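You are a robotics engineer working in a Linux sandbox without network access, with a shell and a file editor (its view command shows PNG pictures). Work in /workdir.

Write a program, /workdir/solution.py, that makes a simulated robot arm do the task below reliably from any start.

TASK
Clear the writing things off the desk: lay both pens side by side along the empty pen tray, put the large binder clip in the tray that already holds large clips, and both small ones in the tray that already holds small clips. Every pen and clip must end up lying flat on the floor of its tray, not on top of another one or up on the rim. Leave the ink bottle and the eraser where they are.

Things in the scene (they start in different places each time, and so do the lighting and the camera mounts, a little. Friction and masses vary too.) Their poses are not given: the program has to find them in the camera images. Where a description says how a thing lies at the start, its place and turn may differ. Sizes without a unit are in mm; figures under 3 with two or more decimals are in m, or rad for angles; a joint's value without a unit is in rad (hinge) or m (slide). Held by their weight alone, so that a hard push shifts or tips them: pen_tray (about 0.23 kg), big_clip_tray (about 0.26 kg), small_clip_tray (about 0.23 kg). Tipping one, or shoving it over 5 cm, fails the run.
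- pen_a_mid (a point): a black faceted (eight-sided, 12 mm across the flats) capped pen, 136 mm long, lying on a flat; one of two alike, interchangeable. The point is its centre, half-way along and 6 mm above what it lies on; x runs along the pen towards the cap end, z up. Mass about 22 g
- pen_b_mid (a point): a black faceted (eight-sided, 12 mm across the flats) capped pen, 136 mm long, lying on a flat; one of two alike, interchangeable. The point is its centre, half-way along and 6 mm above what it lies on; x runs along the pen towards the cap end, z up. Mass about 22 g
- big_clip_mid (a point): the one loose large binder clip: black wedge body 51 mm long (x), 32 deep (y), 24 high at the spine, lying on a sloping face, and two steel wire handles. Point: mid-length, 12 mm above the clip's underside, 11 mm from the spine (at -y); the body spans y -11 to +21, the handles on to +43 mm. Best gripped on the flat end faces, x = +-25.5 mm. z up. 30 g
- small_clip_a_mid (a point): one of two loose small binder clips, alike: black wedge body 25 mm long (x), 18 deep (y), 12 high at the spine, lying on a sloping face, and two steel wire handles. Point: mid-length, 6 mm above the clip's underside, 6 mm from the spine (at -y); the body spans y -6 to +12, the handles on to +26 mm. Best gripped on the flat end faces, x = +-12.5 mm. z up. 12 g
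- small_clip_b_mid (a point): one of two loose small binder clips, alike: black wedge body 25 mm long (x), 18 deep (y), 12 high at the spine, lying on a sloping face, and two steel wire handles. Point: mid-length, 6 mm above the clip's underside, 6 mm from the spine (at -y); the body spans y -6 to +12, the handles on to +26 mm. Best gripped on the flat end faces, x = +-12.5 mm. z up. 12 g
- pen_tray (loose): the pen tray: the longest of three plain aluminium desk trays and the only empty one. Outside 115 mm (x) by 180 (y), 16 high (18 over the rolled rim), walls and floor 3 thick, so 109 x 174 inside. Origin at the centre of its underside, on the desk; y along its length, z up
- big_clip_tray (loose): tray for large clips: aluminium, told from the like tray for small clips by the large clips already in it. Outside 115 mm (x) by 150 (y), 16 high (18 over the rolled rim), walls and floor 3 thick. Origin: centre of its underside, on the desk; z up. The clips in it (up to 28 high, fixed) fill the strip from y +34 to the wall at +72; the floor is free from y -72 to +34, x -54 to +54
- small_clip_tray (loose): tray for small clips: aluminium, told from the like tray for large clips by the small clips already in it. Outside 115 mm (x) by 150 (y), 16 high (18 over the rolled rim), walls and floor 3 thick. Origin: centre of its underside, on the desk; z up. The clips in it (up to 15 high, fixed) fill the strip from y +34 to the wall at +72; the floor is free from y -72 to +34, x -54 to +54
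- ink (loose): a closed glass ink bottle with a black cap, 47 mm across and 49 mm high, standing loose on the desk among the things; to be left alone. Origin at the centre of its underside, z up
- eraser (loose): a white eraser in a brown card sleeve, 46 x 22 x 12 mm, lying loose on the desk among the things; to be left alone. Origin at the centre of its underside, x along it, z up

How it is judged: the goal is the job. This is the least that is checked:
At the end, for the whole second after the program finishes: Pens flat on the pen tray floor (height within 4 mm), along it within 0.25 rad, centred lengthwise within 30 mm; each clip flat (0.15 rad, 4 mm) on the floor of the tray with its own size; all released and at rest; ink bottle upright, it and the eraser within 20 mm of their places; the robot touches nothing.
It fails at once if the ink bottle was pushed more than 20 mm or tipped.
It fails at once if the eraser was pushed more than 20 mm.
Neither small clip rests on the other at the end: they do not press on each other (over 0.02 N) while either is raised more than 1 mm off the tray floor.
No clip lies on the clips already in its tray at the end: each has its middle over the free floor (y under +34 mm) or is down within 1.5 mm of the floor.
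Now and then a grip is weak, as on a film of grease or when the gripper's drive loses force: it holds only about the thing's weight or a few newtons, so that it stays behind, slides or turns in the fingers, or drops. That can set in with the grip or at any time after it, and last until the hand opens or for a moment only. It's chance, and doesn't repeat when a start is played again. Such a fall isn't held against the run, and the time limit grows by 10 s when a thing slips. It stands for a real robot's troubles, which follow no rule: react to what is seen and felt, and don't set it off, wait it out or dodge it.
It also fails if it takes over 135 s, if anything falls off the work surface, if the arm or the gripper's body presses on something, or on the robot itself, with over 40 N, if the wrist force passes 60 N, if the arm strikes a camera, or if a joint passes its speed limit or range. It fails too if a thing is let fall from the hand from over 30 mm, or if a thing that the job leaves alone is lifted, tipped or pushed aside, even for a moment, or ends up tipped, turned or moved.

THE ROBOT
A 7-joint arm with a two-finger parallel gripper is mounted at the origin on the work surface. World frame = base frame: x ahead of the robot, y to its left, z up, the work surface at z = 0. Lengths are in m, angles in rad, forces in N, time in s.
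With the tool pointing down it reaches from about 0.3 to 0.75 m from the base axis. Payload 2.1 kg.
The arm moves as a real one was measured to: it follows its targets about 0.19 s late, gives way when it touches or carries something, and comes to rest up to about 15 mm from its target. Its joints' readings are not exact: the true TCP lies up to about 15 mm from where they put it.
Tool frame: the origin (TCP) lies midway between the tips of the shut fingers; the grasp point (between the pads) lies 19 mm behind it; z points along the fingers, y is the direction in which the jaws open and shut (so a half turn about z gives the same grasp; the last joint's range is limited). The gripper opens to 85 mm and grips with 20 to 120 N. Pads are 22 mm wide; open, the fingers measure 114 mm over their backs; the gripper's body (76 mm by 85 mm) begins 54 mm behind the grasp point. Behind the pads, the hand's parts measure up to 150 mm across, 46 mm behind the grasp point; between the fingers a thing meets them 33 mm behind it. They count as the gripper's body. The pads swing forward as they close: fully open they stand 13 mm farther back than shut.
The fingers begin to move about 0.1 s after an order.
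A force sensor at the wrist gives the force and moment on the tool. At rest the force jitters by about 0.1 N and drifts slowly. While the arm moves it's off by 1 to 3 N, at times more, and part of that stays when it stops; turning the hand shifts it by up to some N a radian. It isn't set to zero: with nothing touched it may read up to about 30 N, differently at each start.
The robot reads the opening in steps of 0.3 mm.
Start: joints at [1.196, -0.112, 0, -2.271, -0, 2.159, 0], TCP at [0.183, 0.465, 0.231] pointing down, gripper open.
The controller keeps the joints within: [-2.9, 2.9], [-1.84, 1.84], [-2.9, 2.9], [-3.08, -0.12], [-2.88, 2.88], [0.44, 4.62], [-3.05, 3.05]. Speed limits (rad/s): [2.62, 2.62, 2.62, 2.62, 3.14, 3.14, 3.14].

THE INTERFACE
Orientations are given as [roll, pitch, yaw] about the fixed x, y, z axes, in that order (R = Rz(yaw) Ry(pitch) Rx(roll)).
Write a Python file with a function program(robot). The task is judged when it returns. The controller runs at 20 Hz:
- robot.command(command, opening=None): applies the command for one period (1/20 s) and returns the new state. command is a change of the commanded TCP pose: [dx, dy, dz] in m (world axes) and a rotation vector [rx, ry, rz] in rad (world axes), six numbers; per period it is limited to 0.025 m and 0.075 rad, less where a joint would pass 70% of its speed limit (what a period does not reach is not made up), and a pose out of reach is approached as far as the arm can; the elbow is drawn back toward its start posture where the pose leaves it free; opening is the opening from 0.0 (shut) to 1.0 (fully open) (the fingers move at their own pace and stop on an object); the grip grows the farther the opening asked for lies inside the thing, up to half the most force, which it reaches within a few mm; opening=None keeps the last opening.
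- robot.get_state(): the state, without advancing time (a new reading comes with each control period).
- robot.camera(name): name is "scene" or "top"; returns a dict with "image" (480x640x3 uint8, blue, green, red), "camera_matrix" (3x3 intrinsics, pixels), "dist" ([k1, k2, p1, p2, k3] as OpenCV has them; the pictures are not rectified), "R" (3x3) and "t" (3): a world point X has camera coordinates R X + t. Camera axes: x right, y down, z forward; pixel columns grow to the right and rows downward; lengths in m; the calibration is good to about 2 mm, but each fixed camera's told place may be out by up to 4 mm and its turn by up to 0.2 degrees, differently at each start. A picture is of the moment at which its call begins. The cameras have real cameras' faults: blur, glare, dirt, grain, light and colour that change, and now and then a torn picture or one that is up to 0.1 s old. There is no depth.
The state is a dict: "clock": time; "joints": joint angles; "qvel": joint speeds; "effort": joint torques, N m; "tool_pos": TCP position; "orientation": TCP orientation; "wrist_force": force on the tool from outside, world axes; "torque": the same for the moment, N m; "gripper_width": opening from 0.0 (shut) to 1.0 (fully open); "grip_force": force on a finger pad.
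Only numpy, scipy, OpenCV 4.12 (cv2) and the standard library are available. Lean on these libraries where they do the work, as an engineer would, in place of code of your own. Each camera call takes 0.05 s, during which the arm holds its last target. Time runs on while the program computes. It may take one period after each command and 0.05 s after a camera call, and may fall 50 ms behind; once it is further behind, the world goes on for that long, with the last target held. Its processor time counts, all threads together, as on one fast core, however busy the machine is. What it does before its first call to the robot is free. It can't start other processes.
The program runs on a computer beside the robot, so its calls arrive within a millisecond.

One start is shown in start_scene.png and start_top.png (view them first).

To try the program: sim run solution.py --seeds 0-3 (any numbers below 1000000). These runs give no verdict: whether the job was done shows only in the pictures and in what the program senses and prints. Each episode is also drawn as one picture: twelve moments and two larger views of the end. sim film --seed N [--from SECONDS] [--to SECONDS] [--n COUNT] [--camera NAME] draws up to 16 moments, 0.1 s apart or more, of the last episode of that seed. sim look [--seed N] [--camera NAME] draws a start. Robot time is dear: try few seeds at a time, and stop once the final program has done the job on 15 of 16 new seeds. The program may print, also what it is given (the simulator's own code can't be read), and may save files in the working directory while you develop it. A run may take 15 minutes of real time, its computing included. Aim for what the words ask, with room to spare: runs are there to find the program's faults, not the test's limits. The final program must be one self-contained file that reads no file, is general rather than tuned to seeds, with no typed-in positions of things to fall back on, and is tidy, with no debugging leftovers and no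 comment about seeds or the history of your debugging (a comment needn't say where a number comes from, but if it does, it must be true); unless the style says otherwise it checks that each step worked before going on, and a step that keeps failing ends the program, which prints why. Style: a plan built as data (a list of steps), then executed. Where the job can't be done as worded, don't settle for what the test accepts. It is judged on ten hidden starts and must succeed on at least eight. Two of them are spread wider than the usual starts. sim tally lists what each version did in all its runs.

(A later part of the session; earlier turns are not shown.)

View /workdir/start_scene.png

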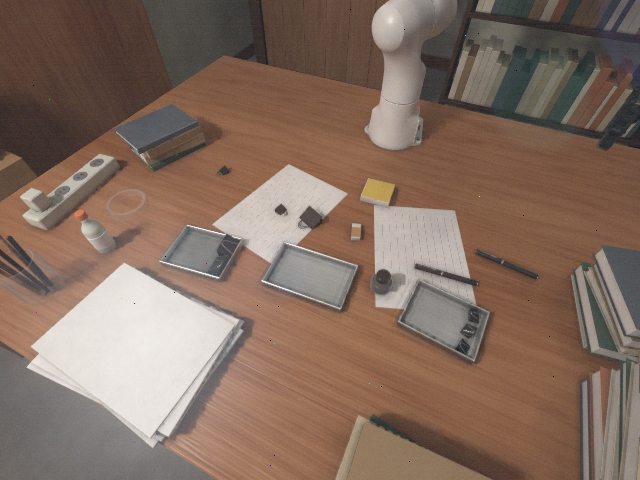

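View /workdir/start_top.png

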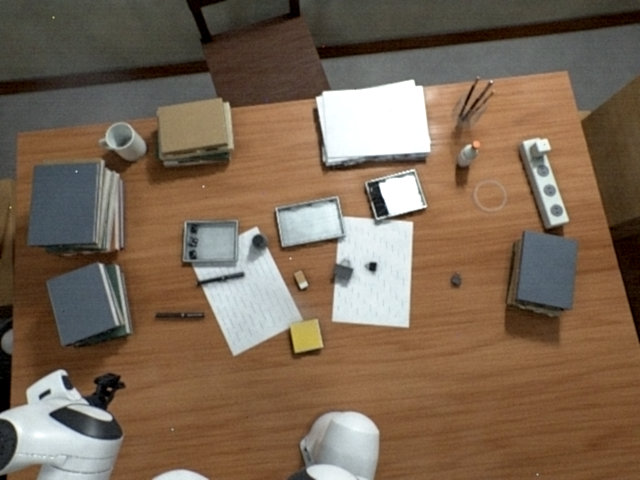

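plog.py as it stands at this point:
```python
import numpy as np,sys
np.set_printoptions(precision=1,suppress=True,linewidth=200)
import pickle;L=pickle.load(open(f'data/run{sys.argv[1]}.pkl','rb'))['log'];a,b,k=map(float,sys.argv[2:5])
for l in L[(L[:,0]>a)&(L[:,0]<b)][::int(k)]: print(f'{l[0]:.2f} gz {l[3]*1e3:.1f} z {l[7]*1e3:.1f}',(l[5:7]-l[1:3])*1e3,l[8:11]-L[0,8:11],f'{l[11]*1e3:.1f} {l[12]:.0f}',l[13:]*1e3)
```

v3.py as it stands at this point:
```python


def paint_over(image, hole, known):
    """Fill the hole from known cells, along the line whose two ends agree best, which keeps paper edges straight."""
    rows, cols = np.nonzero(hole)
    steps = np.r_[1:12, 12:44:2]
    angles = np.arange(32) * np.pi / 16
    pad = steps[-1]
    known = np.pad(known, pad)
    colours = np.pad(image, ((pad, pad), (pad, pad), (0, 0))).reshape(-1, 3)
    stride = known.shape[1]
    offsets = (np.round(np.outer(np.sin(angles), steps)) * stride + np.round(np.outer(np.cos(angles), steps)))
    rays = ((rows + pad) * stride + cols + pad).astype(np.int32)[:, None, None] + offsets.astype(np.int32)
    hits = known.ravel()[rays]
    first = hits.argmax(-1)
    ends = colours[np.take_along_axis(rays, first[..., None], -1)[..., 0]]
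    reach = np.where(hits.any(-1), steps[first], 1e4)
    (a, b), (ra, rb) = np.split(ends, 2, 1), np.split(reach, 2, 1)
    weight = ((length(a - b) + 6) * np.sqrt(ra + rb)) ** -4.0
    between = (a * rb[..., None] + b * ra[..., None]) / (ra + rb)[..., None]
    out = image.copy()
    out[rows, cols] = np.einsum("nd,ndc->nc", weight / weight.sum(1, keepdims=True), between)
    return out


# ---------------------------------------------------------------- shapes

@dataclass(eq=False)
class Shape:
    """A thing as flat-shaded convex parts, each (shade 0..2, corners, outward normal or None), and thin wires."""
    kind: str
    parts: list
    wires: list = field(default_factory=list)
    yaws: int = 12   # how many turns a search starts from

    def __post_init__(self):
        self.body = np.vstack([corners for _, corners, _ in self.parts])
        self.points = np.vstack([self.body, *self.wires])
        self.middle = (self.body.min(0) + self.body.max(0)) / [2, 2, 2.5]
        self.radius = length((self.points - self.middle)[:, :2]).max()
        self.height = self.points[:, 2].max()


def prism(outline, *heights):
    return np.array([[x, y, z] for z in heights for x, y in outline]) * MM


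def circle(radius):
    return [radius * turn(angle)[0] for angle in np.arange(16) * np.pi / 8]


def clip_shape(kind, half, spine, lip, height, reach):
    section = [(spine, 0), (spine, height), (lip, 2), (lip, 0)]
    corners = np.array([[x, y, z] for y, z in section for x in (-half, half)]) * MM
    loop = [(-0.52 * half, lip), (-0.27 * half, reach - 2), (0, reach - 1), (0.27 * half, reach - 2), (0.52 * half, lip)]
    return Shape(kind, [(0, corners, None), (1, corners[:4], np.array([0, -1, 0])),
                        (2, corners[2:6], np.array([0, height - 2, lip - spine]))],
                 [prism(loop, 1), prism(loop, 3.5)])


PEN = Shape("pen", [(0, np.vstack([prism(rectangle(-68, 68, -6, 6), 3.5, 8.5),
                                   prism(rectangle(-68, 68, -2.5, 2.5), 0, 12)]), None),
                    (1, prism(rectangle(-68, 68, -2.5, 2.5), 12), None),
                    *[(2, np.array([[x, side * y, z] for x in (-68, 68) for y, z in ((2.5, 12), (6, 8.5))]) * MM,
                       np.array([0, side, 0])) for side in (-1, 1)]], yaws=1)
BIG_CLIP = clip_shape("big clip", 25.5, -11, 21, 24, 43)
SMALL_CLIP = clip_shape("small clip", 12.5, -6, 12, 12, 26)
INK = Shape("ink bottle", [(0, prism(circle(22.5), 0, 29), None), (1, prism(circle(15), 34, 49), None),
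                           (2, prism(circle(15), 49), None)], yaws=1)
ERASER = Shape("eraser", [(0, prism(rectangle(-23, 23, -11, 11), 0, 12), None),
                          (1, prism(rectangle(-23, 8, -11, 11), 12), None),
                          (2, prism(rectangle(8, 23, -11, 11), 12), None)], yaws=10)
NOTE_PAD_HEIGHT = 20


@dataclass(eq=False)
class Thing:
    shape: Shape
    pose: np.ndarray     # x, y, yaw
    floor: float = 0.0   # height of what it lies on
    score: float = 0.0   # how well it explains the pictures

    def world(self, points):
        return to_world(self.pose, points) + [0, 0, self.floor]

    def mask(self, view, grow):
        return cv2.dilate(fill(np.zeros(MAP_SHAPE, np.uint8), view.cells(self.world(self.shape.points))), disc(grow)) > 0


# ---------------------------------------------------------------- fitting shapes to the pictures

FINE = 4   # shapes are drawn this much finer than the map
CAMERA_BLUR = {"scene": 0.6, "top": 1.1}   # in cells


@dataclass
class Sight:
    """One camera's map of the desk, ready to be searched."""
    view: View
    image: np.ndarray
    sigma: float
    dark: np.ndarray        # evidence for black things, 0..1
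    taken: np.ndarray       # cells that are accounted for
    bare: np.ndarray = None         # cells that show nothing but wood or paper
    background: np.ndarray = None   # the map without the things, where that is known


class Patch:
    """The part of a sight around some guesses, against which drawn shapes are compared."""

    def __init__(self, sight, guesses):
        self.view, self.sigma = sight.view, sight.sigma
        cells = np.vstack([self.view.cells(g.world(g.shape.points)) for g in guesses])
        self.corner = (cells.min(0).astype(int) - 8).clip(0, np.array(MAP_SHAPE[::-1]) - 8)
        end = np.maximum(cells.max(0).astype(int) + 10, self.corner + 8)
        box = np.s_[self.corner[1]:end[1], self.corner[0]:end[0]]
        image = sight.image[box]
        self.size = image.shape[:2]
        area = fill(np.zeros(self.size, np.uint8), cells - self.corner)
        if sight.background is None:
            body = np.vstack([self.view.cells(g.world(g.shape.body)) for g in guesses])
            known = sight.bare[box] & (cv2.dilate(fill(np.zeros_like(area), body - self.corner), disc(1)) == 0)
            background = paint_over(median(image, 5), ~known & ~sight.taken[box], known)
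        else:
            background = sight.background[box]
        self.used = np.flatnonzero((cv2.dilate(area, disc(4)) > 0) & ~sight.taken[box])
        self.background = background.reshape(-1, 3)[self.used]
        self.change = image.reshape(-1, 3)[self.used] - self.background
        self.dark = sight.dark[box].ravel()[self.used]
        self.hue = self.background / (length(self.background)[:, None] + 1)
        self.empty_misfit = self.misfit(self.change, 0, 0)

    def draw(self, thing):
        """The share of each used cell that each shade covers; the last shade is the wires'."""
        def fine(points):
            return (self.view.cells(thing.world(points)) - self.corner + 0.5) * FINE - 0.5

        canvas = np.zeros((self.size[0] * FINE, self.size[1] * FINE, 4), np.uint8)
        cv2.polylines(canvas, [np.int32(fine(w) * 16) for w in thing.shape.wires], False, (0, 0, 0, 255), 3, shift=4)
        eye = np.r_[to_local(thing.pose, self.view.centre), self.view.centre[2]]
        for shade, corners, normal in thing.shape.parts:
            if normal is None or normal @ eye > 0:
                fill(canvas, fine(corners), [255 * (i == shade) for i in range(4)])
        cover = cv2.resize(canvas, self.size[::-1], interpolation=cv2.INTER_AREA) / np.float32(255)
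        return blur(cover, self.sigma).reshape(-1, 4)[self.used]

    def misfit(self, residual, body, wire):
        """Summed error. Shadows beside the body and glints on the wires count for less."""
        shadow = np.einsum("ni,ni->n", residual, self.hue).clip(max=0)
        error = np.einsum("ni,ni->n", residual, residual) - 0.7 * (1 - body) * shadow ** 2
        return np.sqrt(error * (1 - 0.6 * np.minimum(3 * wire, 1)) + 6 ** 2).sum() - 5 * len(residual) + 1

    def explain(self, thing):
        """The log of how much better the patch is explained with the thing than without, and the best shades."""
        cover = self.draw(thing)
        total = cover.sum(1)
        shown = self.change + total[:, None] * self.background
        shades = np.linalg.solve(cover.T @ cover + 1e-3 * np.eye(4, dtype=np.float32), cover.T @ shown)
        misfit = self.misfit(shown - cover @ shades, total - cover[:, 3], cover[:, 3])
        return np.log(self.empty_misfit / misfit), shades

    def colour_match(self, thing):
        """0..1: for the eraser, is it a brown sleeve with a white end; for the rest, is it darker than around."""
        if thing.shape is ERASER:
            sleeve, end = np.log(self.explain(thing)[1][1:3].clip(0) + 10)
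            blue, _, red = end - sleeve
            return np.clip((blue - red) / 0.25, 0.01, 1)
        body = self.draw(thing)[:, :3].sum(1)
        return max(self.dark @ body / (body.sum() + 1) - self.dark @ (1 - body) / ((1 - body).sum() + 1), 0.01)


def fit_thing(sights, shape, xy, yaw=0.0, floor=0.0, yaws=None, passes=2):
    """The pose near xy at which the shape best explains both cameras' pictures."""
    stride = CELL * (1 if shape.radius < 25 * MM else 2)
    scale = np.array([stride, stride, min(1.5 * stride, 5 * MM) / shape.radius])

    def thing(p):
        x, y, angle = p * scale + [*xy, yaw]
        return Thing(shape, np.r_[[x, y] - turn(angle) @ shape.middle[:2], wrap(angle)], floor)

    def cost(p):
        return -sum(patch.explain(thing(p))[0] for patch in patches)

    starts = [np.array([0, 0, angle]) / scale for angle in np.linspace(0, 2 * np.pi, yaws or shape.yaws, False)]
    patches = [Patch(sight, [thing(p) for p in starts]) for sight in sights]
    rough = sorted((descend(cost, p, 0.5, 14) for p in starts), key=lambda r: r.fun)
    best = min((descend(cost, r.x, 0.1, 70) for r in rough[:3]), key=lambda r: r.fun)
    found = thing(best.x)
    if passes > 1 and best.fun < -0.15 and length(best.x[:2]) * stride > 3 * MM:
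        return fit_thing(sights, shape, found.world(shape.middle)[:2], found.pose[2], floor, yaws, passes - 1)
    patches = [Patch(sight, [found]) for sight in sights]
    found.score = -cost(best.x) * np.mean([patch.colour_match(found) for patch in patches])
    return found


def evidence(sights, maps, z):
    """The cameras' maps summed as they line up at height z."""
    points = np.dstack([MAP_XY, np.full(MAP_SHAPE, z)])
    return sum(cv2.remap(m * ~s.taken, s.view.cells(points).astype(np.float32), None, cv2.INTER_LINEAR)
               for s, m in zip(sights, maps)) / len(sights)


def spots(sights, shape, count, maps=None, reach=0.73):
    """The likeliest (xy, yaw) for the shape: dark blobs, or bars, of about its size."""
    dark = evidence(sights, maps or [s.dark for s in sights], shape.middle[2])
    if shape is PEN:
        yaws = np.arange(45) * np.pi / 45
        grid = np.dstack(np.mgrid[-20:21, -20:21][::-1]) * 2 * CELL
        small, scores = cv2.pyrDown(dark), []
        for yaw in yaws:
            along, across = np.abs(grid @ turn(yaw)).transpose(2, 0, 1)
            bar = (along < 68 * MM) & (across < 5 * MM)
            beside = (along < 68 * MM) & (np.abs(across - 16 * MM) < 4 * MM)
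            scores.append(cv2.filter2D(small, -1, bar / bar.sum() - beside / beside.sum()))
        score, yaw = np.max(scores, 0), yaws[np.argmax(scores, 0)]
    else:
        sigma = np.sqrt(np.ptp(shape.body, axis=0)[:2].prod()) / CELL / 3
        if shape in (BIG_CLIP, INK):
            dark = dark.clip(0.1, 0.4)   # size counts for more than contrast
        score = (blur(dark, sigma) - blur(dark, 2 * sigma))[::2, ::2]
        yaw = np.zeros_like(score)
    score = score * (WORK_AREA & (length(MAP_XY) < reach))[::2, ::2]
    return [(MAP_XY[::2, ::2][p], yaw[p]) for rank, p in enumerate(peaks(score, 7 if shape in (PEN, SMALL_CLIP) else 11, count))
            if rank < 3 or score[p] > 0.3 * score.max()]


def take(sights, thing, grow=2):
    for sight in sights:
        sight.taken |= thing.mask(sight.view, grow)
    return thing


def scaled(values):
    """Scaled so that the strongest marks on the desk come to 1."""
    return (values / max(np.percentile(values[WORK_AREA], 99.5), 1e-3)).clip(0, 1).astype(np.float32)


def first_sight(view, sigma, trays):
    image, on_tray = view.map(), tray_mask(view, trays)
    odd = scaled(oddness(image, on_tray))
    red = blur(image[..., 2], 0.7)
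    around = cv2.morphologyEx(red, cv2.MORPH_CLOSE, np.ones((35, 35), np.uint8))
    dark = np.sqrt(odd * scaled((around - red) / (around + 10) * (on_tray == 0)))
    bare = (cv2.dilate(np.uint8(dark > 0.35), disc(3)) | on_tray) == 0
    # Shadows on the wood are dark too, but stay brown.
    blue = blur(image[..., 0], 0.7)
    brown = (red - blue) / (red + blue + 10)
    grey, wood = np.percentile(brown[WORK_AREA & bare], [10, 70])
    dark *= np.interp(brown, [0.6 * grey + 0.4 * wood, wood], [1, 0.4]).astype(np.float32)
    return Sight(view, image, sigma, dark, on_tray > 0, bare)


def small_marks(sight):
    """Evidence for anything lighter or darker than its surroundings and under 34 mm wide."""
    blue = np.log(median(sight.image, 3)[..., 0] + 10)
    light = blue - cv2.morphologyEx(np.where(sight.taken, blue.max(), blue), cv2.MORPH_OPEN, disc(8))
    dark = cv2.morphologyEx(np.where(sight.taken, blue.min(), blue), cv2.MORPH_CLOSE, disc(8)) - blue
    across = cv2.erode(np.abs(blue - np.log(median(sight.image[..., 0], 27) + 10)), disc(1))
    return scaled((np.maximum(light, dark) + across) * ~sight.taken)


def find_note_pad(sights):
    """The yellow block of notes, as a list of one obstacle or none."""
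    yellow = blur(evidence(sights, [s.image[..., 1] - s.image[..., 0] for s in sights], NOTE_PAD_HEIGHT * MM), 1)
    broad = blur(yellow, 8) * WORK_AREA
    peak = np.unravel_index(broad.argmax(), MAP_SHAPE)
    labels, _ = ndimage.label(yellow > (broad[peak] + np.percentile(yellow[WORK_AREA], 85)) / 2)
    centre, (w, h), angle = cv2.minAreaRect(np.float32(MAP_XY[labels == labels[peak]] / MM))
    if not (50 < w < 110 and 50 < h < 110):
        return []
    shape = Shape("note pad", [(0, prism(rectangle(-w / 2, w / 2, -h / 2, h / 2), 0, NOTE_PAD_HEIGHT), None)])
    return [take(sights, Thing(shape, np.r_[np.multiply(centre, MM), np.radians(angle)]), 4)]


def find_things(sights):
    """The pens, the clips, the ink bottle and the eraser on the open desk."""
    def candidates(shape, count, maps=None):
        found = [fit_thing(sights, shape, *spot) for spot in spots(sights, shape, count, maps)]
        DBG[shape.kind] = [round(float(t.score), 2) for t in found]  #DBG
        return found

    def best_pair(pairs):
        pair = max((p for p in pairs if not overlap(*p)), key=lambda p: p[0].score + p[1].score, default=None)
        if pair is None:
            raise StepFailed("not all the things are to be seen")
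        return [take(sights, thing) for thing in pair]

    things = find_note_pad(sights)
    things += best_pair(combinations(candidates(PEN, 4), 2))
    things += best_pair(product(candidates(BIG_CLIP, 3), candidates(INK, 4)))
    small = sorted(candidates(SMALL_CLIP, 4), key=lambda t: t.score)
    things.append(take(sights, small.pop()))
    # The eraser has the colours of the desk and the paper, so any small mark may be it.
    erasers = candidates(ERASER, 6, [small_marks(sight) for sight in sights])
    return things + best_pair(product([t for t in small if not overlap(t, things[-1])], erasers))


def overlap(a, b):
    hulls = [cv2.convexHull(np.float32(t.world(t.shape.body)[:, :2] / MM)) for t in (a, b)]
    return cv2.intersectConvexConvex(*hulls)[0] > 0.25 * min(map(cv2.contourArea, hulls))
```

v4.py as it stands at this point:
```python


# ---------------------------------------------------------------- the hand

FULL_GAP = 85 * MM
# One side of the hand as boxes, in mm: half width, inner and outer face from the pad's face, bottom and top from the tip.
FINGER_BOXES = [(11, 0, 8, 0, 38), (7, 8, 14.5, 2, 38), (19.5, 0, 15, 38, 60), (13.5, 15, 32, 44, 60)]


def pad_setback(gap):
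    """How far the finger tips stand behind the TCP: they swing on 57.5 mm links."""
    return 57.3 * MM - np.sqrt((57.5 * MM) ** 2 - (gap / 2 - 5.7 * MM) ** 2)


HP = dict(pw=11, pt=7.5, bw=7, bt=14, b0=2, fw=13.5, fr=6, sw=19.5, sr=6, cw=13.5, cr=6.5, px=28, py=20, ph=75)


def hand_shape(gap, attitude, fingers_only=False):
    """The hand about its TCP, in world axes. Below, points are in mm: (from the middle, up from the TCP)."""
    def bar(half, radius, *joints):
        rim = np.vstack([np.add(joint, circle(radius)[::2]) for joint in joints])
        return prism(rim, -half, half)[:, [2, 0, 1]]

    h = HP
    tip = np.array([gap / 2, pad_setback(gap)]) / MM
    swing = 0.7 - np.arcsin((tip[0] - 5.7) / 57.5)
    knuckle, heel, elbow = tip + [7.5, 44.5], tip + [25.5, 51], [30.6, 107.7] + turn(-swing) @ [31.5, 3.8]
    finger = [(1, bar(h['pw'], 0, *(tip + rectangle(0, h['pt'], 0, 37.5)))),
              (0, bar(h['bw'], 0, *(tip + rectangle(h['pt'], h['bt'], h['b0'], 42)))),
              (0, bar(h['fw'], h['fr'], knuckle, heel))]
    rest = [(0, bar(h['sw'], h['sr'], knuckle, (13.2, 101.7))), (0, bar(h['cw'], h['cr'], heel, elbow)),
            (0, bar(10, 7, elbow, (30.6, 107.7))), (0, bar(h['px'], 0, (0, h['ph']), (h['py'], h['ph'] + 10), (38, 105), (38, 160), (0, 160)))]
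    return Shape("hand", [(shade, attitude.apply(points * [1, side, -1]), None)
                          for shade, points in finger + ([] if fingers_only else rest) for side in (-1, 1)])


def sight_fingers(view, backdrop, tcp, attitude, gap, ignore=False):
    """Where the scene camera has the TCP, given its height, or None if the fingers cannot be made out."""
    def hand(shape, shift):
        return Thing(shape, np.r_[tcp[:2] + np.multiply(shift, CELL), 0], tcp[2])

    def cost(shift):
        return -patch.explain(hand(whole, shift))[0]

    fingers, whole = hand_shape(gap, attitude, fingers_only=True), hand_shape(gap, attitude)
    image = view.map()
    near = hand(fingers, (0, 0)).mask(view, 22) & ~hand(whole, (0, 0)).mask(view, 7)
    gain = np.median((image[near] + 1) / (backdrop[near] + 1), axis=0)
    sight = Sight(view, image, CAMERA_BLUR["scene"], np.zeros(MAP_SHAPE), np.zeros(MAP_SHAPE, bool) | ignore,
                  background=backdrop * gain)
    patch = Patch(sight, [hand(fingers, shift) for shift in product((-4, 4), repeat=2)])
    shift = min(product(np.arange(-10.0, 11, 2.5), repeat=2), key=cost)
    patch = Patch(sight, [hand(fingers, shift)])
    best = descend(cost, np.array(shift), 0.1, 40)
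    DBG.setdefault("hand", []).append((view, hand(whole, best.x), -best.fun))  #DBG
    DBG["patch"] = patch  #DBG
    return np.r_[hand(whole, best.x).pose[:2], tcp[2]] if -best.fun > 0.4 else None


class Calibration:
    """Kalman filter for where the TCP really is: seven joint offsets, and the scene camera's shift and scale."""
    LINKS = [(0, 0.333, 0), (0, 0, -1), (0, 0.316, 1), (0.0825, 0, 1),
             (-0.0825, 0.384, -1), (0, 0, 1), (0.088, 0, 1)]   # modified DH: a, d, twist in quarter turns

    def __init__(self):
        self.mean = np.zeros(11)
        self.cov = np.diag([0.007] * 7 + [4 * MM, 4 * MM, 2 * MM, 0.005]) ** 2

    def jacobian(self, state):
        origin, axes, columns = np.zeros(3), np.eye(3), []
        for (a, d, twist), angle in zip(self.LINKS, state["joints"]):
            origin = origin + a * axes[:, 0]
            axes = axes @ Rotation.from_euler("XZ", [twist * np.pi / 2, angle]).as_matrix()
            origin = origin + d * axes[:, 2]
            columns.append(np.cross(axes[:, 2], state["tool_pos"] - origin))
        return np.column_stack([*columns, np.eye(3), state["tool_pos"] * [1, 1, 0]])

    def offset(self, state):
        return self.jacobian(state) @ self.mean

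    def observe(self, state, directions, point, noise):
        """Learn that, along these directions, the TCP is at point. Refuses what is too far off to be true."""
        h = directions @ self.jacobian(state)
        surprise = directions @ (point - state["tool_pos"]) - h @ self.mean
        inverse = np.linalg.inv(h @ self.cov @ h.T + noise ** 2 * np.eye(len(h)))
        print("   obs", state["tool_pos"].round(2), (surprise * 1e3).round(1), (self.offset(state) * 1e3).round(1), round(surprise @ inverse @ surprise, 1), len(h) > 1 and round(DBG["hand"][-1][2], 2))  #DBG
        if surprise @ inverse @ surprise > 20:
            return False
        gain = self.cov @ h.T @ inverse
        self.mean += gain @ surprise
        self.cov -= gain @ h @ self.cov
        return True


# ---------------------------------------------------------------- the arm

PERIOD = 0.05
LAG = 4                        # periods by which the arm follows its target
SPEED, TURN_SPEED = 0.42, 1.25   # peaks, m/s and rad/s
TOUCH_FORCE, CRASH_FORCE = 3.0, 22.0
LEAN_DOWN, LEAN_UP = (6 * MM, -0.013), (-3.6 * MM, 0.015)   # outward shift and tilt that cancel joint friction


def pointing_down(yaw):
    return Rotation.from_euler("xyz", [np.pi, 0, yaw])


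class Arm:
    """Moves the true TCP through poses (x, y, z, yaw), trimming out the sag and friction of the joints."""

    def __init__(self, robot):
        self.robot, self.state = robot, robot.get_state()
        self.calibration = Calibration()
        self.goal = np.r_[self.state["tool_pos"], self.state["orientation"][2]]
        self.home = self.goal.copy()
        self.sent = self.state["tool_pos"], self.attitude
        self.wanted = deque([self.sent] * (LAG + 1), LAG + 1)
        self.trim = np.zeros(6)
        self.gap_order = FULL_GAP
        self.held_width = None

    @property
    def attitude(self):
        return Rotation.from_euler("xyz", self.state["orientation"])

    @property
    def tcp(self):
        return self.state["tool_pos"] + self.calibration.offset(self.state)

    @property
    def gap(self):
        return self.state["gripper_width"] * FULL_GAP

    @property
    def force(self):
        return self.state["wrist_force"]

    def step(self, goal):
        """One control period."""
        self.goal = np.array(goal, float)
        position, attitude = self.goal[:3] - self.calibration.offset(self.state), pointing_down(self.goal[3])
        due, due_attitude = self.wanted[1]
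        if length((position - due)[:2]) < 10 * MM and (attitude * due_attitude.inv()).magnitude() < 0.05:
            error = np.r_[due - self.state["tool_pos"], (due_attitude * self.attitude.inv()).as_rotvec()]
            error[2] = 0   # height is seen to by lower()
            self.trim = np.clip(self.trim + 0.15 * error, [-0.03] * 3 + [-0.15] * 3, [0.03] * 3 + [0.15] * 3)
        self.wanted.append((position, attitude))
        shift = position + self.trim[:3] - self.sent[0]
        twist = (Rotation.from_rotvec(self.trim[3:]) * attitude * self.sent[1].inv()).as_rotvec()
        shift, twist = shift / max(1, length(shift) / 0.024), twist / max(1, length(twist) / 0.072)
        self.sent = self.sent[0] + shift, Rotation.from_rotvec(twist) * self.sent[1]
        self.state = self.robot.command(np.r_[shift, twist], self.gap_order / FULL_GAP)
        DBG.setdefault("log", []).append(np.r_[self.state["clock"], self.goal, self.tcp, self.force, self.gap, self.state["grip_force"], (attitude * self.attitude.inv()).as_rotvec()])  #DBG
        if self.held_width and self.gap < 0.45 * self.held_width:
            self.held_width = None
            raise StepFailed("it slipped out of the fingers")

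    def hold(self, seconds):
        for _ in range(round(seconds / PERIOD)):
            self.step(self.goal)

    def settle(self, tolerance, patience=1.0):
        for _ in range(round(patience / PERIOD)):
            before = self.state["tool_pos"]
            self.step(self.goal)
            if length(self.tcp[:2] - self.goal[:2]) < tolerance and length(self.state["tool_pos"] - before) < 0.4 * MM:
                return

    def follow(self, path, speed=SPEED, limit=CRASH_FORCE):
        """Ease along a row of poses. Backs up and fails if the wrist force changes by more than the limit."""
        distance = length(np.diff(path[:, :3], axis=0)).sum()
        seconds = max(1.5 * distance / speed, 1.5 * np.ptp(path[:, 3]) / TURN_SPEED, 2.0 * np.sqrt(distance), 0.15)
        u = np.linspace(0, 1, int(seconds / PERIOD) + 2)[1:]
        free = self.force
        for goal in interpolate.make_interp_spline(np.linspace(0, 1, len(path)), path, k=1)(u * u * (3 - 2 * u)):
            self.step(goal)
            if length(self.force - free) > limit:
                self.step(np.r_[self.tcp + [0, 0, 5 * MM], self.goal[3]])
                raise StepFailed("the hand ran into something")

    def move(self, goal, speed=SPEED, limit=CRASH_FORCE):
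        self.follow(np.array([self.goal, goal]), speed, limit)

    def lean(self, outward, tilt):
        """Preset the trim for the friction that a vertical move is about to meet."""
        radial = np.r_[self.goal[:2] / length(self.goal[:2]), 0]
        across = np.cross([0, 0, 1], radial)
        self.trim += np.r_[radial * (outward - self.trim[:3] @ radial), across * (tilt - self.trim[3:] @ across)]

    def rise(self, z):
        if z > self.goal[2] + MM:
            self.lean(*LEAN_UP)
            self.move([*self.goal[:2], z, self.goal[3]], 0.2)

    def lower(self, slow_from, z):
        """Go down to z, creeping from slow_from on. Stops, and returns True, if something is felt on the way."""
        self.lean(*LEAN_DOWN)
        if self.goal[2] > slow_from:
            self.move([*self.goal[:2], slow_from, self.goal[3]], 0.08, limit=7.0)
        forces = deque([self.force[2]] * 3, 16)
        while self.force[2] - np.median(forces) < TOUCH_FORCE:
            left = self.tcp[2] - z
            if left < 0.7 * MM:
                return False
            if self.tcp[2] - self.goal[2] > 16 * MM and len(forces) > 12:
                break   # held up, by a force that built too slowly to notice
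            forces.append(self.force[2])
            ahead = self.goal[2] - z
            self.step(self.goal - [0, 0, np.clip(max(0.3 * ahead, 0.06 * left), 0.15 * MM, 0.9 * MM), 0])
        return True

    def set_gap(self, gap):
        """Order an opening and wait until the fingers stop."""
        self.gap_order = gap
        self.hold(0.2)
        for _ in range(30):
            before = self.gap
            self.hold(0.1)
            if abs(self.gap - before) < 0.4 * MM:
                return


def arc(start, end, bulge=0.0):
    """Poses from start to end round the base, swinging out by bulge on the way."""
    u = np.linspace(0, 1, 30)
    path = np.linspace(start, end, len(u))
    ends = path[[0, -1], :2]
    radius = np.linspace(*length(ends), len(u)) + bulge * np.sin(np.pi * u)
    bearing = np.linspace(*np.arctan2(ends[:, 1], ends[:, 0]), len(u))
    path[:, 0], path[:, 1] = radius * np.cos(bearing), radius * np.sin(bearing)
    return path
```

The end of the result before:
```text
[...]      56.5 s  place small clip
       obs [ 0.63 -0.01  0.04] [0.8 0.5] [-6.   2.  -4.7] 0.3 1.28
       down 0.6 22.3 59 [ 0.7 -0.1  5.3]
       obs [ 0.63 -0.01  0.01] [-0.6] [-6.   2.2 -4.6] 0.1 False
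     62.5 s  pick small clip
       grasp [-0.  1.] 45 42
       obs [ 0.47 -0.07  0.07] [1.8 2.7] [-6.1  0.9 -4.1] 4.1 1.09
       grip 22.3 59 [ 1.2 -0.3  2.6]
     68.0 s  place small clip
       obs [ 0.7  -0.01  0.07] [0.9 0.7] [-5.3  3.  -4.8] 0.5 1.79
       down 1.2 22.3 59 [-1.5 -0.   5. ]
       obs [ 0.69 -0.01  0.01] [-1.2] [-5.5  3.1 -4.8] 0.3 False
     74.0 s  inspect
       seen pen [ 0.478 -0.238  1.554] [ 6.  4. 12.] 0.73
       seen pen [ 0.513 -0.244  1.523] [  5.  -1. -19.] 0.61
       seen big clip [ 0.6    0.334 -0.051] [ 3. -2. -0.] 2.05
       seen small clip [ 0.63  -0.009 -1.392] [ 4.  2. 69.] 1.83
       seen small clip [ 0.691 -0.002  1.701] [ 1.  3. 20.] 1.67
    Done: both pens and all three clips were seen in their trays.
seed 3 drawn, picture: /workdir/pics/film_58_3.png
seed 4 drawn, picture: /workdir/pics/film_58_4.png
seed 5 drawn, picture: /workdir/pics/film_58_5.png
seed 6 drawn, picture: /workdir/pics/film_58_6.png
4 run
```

```bash
cd /workdir; python3 plog.py 4 70.8 74 2; python3 plog.py 4 19.5 21.2 2; python3 - <<'E'
s=open('v3.py').read()
s=s.replace("- 0.7 * (1 - body)","- self.shadow_relief * (1 - body)").replace("    def __init__(self, sight, guesses):\n        self.view, self.sigma = sight.view, sight.sigma","    def __init__(self, sight, guesses, shadow_relief=0.7):\n        self.view, self.sigma, self.shadow_relief = sight.view, sight.sigma, shadow_relief")
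open('v3.py','w').write(s)
s=open('v4.py').read()
s=s.replace("repeat=2)])\n    shift","repeat=2)], SR)\n    shift").replace("[hand(fingers, shift)])","[hand(fingers, shift)], SR)").replace("(0, bar(6, 0","(SB, bar(6, 0")
open('v4.py','w').write(s)
s=open('t7.py').read()
s=s[:s.index('def run')]+'''
import lib
out=[]
for lib.SR,lib.SB in ((.7,0),(.7,2),(.3,0),(.3,2),(0,2),(.3,1)):
    r=[]
    for c in C: sight_fingers(*c); t=DBG['hand'][-1][1]; r.append((t.pose[:2]-c[2][:2])*1e3)
    out.append(r); print(lib.SR,lib.SB,np.mean(r[:16],0),np.std(r[:16],0))
print(np.hstack(out))
'''
open('t8.py','w').write(s)
E
cat v0.py v1.py v2.py v3.py v4.py v5.py > lib.py; OMP_NUM_THREADS=1 python3 t8.py; sim film --seed 4 --from 71.5 --to 74.5 --n 8 --camera scene
```

```text
70.81 gz 46.0 z 38.3 [-47.3  18.7] [ 0.3 -0.9  0.3] 22.1 59 [  3.9 -11.7  41.6]
70.91 gz 46.0 z 40.1 [-26.2   9.8] [ 0.2  0.  -0.6] 22.1 59 [ 8.1  1.9 32.5]
71.01 gz 46.0 z 43.7 [-12.6   4.9] [0.  0.4 0.5] 22.1 59 [ 9.   6.1 21.2]
71.11 gz 46.0 z 46.9 [-2.1  1.6] [0.2 0.1 1.5] 22.1 59 [ 8.7  7.2 10.3]
71.21 gz 46.0 z 48.0 [ 5.1 -0.9] [0.7 0.1 0.7] 22.1 59 [8.  6.5 1.9]
71.31 gz 46.0 z 47.0 [ 9.  -2.7] [ 0.4  0.1 -0.1] 22.1 59 [ 7.1  4.7 -3.5]
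71.41 gz 46.0 z 45.3 [10.1 -3.9] [0.4 0.7 0.2] 22.1 59 [ 6.3  2.5 -6.2]
71.51 gz 46.0 z 44.0 [ 9.5 -4.5] [ 0.3  0.7 -0.6] 22.1 59 [ 5.6  0.6 -6.8]
71.61 gz 46.0 z 43.8 [ 9.2 -4.8] [0.2 0.7 0.1] 22.1 59 [ 5.4 -0.  -6.4]
71.86 gz 46.0 z 41.5 [ 7.  -4.2] [-0.5  0.6  0.2] 22.1 59 [ 3.7 -5.  -6.4]
72.03 gz 46.0 z 40.1 [ 6.  -3.9] [ 0.2  0.2 -0.1] 22.1 59 [ 2.5 -8.1 -6.5]
72.13 gz 46.0 z 39.4 [ 4.8 -3.4] [-0.3  0.5 -0.2] 22.1 59 [  1.6 -10.4  -6.6]
72.23 gz 46.0 z 39.0 [ 2.5 -2.6] [-0.4  0.5 -0.5] 22.1 59 [  0.4 -14.   -6.8]
72.33 gz 46.0 z 39.1 [ 0.  -1.6] [ 0.3  0.3 -0. ] 22.1 59 [ -0.9 -17.3  -6.9]
72.43 gz 46.0 z 39.7 [-1.6 -0.9] [-0.2  0.  -0.5] 22.1 59 [ -0.8 -16.6  -7.1]
72.53 gz 46.0 z 40.1 [-2.3 -0.4] [ 0.3  0.4 -0.3] 22.1 59 [  0.2 -13.3  -7.4]
72.63 gz 45.4 z 40.4 [-2.7 -0.2] [ 0.2  0.6 -0. ] 22.1 59 [ 1.3 -9.3 -7.6]
72.73 gz 41.5 z 40.2 [-2.5 -0.1] [0.7 0.1 0.2] 22.1 59 [ 3.4 -2.7 -7.7]
72.83 gz 35.1 z 38.7 [-3.6  0.4] [-0.1  0.9  0.2] 22.1 59 [ 4.6  3.4 -7.3]
72.93 gz 27.5 z 35.6 [-5.   1.3] [0.5 0.3 0. ] 22.1 59 [ 3.9  5.2 -6.4]
73.03 gz 20.3 z 31.9 [-7.1  2.2] [ 0.4  0.5 -0.4] 22.1 59 [ 2.3  4.1 -5.5]
73.13 gz 14.9 z 27.6 [-8.2  2.8] [0.4 0.7 0.5] 22.1 59 [ 0.6  2.4 -4.7]
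73.23 gz 12.8 z 21.9 [-9.   3.2] [0.6 1.2 0. ] 22.1 59 [-0.8  0.7 -4.1]
73.33 gz 11.0 z 17.3 [-8.6  3.4] [0.1 1.8 5.3] 22.1 60 [-1.8  0.5 -3.6]
73.43 gz 14.2 z 18.4 [-4.8  3. ] [0.5 0.2 0.8] 22.1 59 [-1.5  6.9 -3.2]
73.53 gz 17.3 z 17.4 [-2.3  2. ] [-0.1  0.4 -0.3] 22.1 59 [-0.6  9.7 -2.9]
73.63 gz 17.3 z 16.2 [0.1 1.2] [-0.3  0.4 -0.1] 22.1 59 [ 0.2 12.2 -2.8]
73.73 gz 17.3 z 16.2 [2.7 0.3] [ 0.   0.7 -0.2] 31.9 0 [ 1.3 15.9 -2.4]
73.83 gz 17.3 z 16.5 [ 4.4 -0.3] [-0.   0.6  0. ] 32.1 0 [ 1.8 17.4 -1.6]
73.93 gz 22.8 z 16.8 [ 4.6 -0.4] [0.2 0.6 0.5] 32.1 0 [ 1.1 15.2 -0.7]
19.52 gz 46.0 z 44.7 [1.  4.1] [-0.  -0.1 -0.2] 7.8 59 [ -7.1  -4.1 -16.7]
19.68 gz 46.0 z 44.7 [0.8 4.5] [ 0.2 -0.1  0. ] 7.8 59 [ -6.5  -3.9 -16.4]
19.77 gz 46.0 z 44.6 [1.3 3.6] [-0.2 -0.1 -0.3] 7.8 59 [ -5.1  -3.3 -15.6]
19.88 gz 46.0 z 44.5 [1.9 2.3] [ 0.2 -0.2 -0.1] 7.8 59 [ -2.9  -2.5 -14.3]
19.98 gz 46.0 z 44.4 [2.5 1. ] [ 0.1 -0.1 -0.1] 7.8 59 [ -0.6  -1.5 -13.3]
20.07 gz 46.0 z 44.3 [2.8 0.2] [ 0.1 -0.1 -0.1] 7.8 59 [  1.4  -0.7 -12.7]
20.18 gz 43.9 z 44.2 [ 3.  -0.3] [ 0.2 -0.  -0. ] 7.8 59 [  3.2   0.  -10.9]
20.27 gz 38.5 z 44.2 [ 3.1 -0.4] [0.1 0.  0. ] 7.8 59 [ 4.6  0.8 -7.9]
20.38 gz 31.3 z 43.3 [ 3.  -0.3] [ 0.4 -0.2  0.3] 7.8 59 [ 5.1  2.4 -5.1]
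20.48 gz 23.8 z 39.8 [ 2.3 -0.3] [-0.4  0.2  0.6] 7.8 59 [ 5.   4.  -2.9]
20.57 gz 17.3 z 33.3 [ 1.  -0.5] [ 0.3 -0.8 -0. ] 7.8 59 [ 5.   4.1 -1.6]
20.68 gz 13.4 z 25.3 [-0.2 -0.8] [-0.4 -0.5  0.2] 7.8 59 [ 5.1  3.2 -1. ]
20.77 gz 11.9 z 17.8 [-1.  -1.2] [-0.  -0.1 -0.7] 7.8 59 [ 5.4  1.7 -0.8]
20.88 gz 10.1 z 12.8 [-1.5 -1.5] [0.  0.2 0.8] 7.8 60 [ 5.4  0.8 -0.6]
20.98 gz 8.3 z 15.7 [ 0.5 -0.6] [ 0.8 -0.1  1.8] 1.8 58 [ 2.8  6.7 -0.5]
21.07 gz 8.3 z 17.5 [ 1.4 -0.2] [0.4 0.4 0.7] 0.0 0 [ 1.6  9.4 -0.5]
21.18 gz 8.3 z 13.9 [-0.1 -1. ] [-0.2  0.5 -0.1] 8.8 0 [ 3.7  4.7 -0.4]
0.7 0 [-13.3  -1.7] [1.5 1.8]
0.7 2 [-13.3  -1.7] [1.5 1.8]
0.3 0 [-12.7  -1.3] [1.5 1.7]
0.3 2 [-12.8  -1.4] [1.5 1.8]
0 2 [-12.4  -1.2] [1.4 1.7]
0.3 1 [-12.9  -1.5] [1.5 1.9]
[[-13.5   0.2 -13.5   0.1 -12.9   0.2 -12.9   0.3 -12.6   0.1 -12.9   0. ]
 [-15.   -0.5 -15.1  -0.5 -14.8  -0.5 -14.8  -0.5 -14.6  -0.5 -14.7  -0.5]
 [-15.4  -0.6 -15.4  -0.6 -15.2  -0.5 -15.2  -0.5 -15.   -0.4 -14.9  -0.6]
 [-14.6  -1.2 -14.7  -1.1 -14.6  -1.2 -14.6  -1.2 -14.2  -1.1 -14.2  -1.5]
 [-15.4  -2.3 -15.4  -2.5 -14.2  -2.2 -14.2  -2.2 -13.4  -1.8 -14.2  -2.2]
 [-14.8  -4.1 -14.8  -4.1 -13.7  -3.3 -14.3  -3.8 -13.3  -3.3 -14.   -3.7]
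 [-13.   -3.2 -13.   -3.4 -12.8  -3.  -12.9  -3.1 -12.8  -3.3 -12.9  -3.1]
 [-11.8  -5.1 -11.8  -5.1 -10.9  -5.  -11.3  -5.1 -10.8  -5.1 -11.6  -5.1]
 [-13.6  -3.8 -13.6  -3.8 -13.1  -3.5 -13.1  -3.5 -12.4  -2.4 -12.9  -3. ]
 [-14.   -3.9 -14.   -3.9 -12.7  -2.2 -13.1  -2.7 -12.4  -2.1 -14.   -3.9]
 [-13.   -2.3 -12.8  -2.1 -12.7  -2.  -12.8  -2.2 -12.6  -2.2 -13.9  -3. ]
 [-12.3  -0.7 -12.2  -0.8 -11.5  -0.2 -11.    0.3 -10.9   0.2 -11.2  -0.1]
 [-12.4  -0.1 -12.2   0.1 -11.3   0.3 -11.6   0.4 -11.2   0.4 -11.5   0.6]
 [-13.2  -0.4 -13.2  -0.4 -12.5  -0.  -12.5  -0.  -12.3   0.1 -12.5  -0. ]
 [-11.2   0.9 -11.2   0.9 -10.8   1.1 -10.9   1.  -10.8   1.  -10.7   1.4]
 [-10.    0.  -10.    0.   -9.7   0.7  -9.7   0.7  -9.7   0.9  -9.8   0.7]
 [ -9.8  -2.4  -9.9  -2.5  -9.3  -2.5  -9.8  -2.4  -9.6  -2.5  -9.5  -2.5]
 [  2.7  -2.    2.8  -2.    3.1  -1.9   2.9  -1.9   3.1  -1.9   3.   -1.9]
 [  2.5  -9.7   2.8  -9.3   3.2  -9.    3.2  -9.2   3.6  -9.1   3.2  -9. ]
 [  2.8   0.8   2.9   0.8   3.3   0.7   2.9   1.1   3.    1.3   2.6   1.3]
 [  3.2   1.5   3.6   1.7   3.9   1.7   4.    1.7   4.4   1.8   4.3   1.7]
 [  3.7  -0.7   3.9  -0.5   4.3  -0.5   4.3  -0.5   4.3  -0.3   4.3  -0.5]
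 [  3.8   0.2   4.3   0.6   4.3   0.6   4.7   0.9   4.7   0.9   4.7   0.9]
 [  1.1  -4.    1.   -4.1   1.1  -4.    1.1  -4.    1.3  -4.1   1.1  -4.2]
 [  1.   -0.8   0.6  -0.7   1.5  -0.9   1.4  -0.8   1.3  -0.8   1.   -0.9]
 [  3.7   0.4   3.7   0.4   4.3   0.3   4.3   0.4   4.8   0.7   4.5   0.4]
 [  5.4   0.3   5.5   0.3   5.8   0.3   5.8   0.3   5.7   0.5   5.9   0.3]
 [ -7.8 -11.8   0.   -5.    0.4  -5.4   0.7  -4.8   0.9  -4.6  -5.3  -9.4]
 [  7.4   2.9   7.4   2.9   8.6   3.7   9.4   4.4   9.8   5.3   9.    3.9]
 [ -2.7  -1.2  -2.7  -1.2  -2.5  -1.3  -2.5  -1.3  -2.3  -1.4  -2.2  -1.5]
 [  2.5   1.3   2.2   1.4   2.8   1.1   2.5   1.3   2.4   1.2   2.2   1.4]
 [  0.5  -1.8   0.5  -1.7   1.2  -1.1   1.2  -1.1   1.6  -0.7   1.2  -1.1]
 [  4.4   4.9   5.1   5.3   5.6   5.9   5.6   5.7   6.5   6.2   5.6   5.7]
 [  2.8   1.1   1.8   1.    3.9   1.1   3.7   1.    4.4   1.1   4.    0.7]
 [  2.5   1.    2.5   1.1   4.7   0.9   3.7   1.    4.6   1.4   4.3   0.9]
 [  4.7   2.5   4.6   2.4   5.1   2.5   5.    2.5   5.2   2.6   5.    2.5]]
picture: /workdir/pics/part_0_4.png
```

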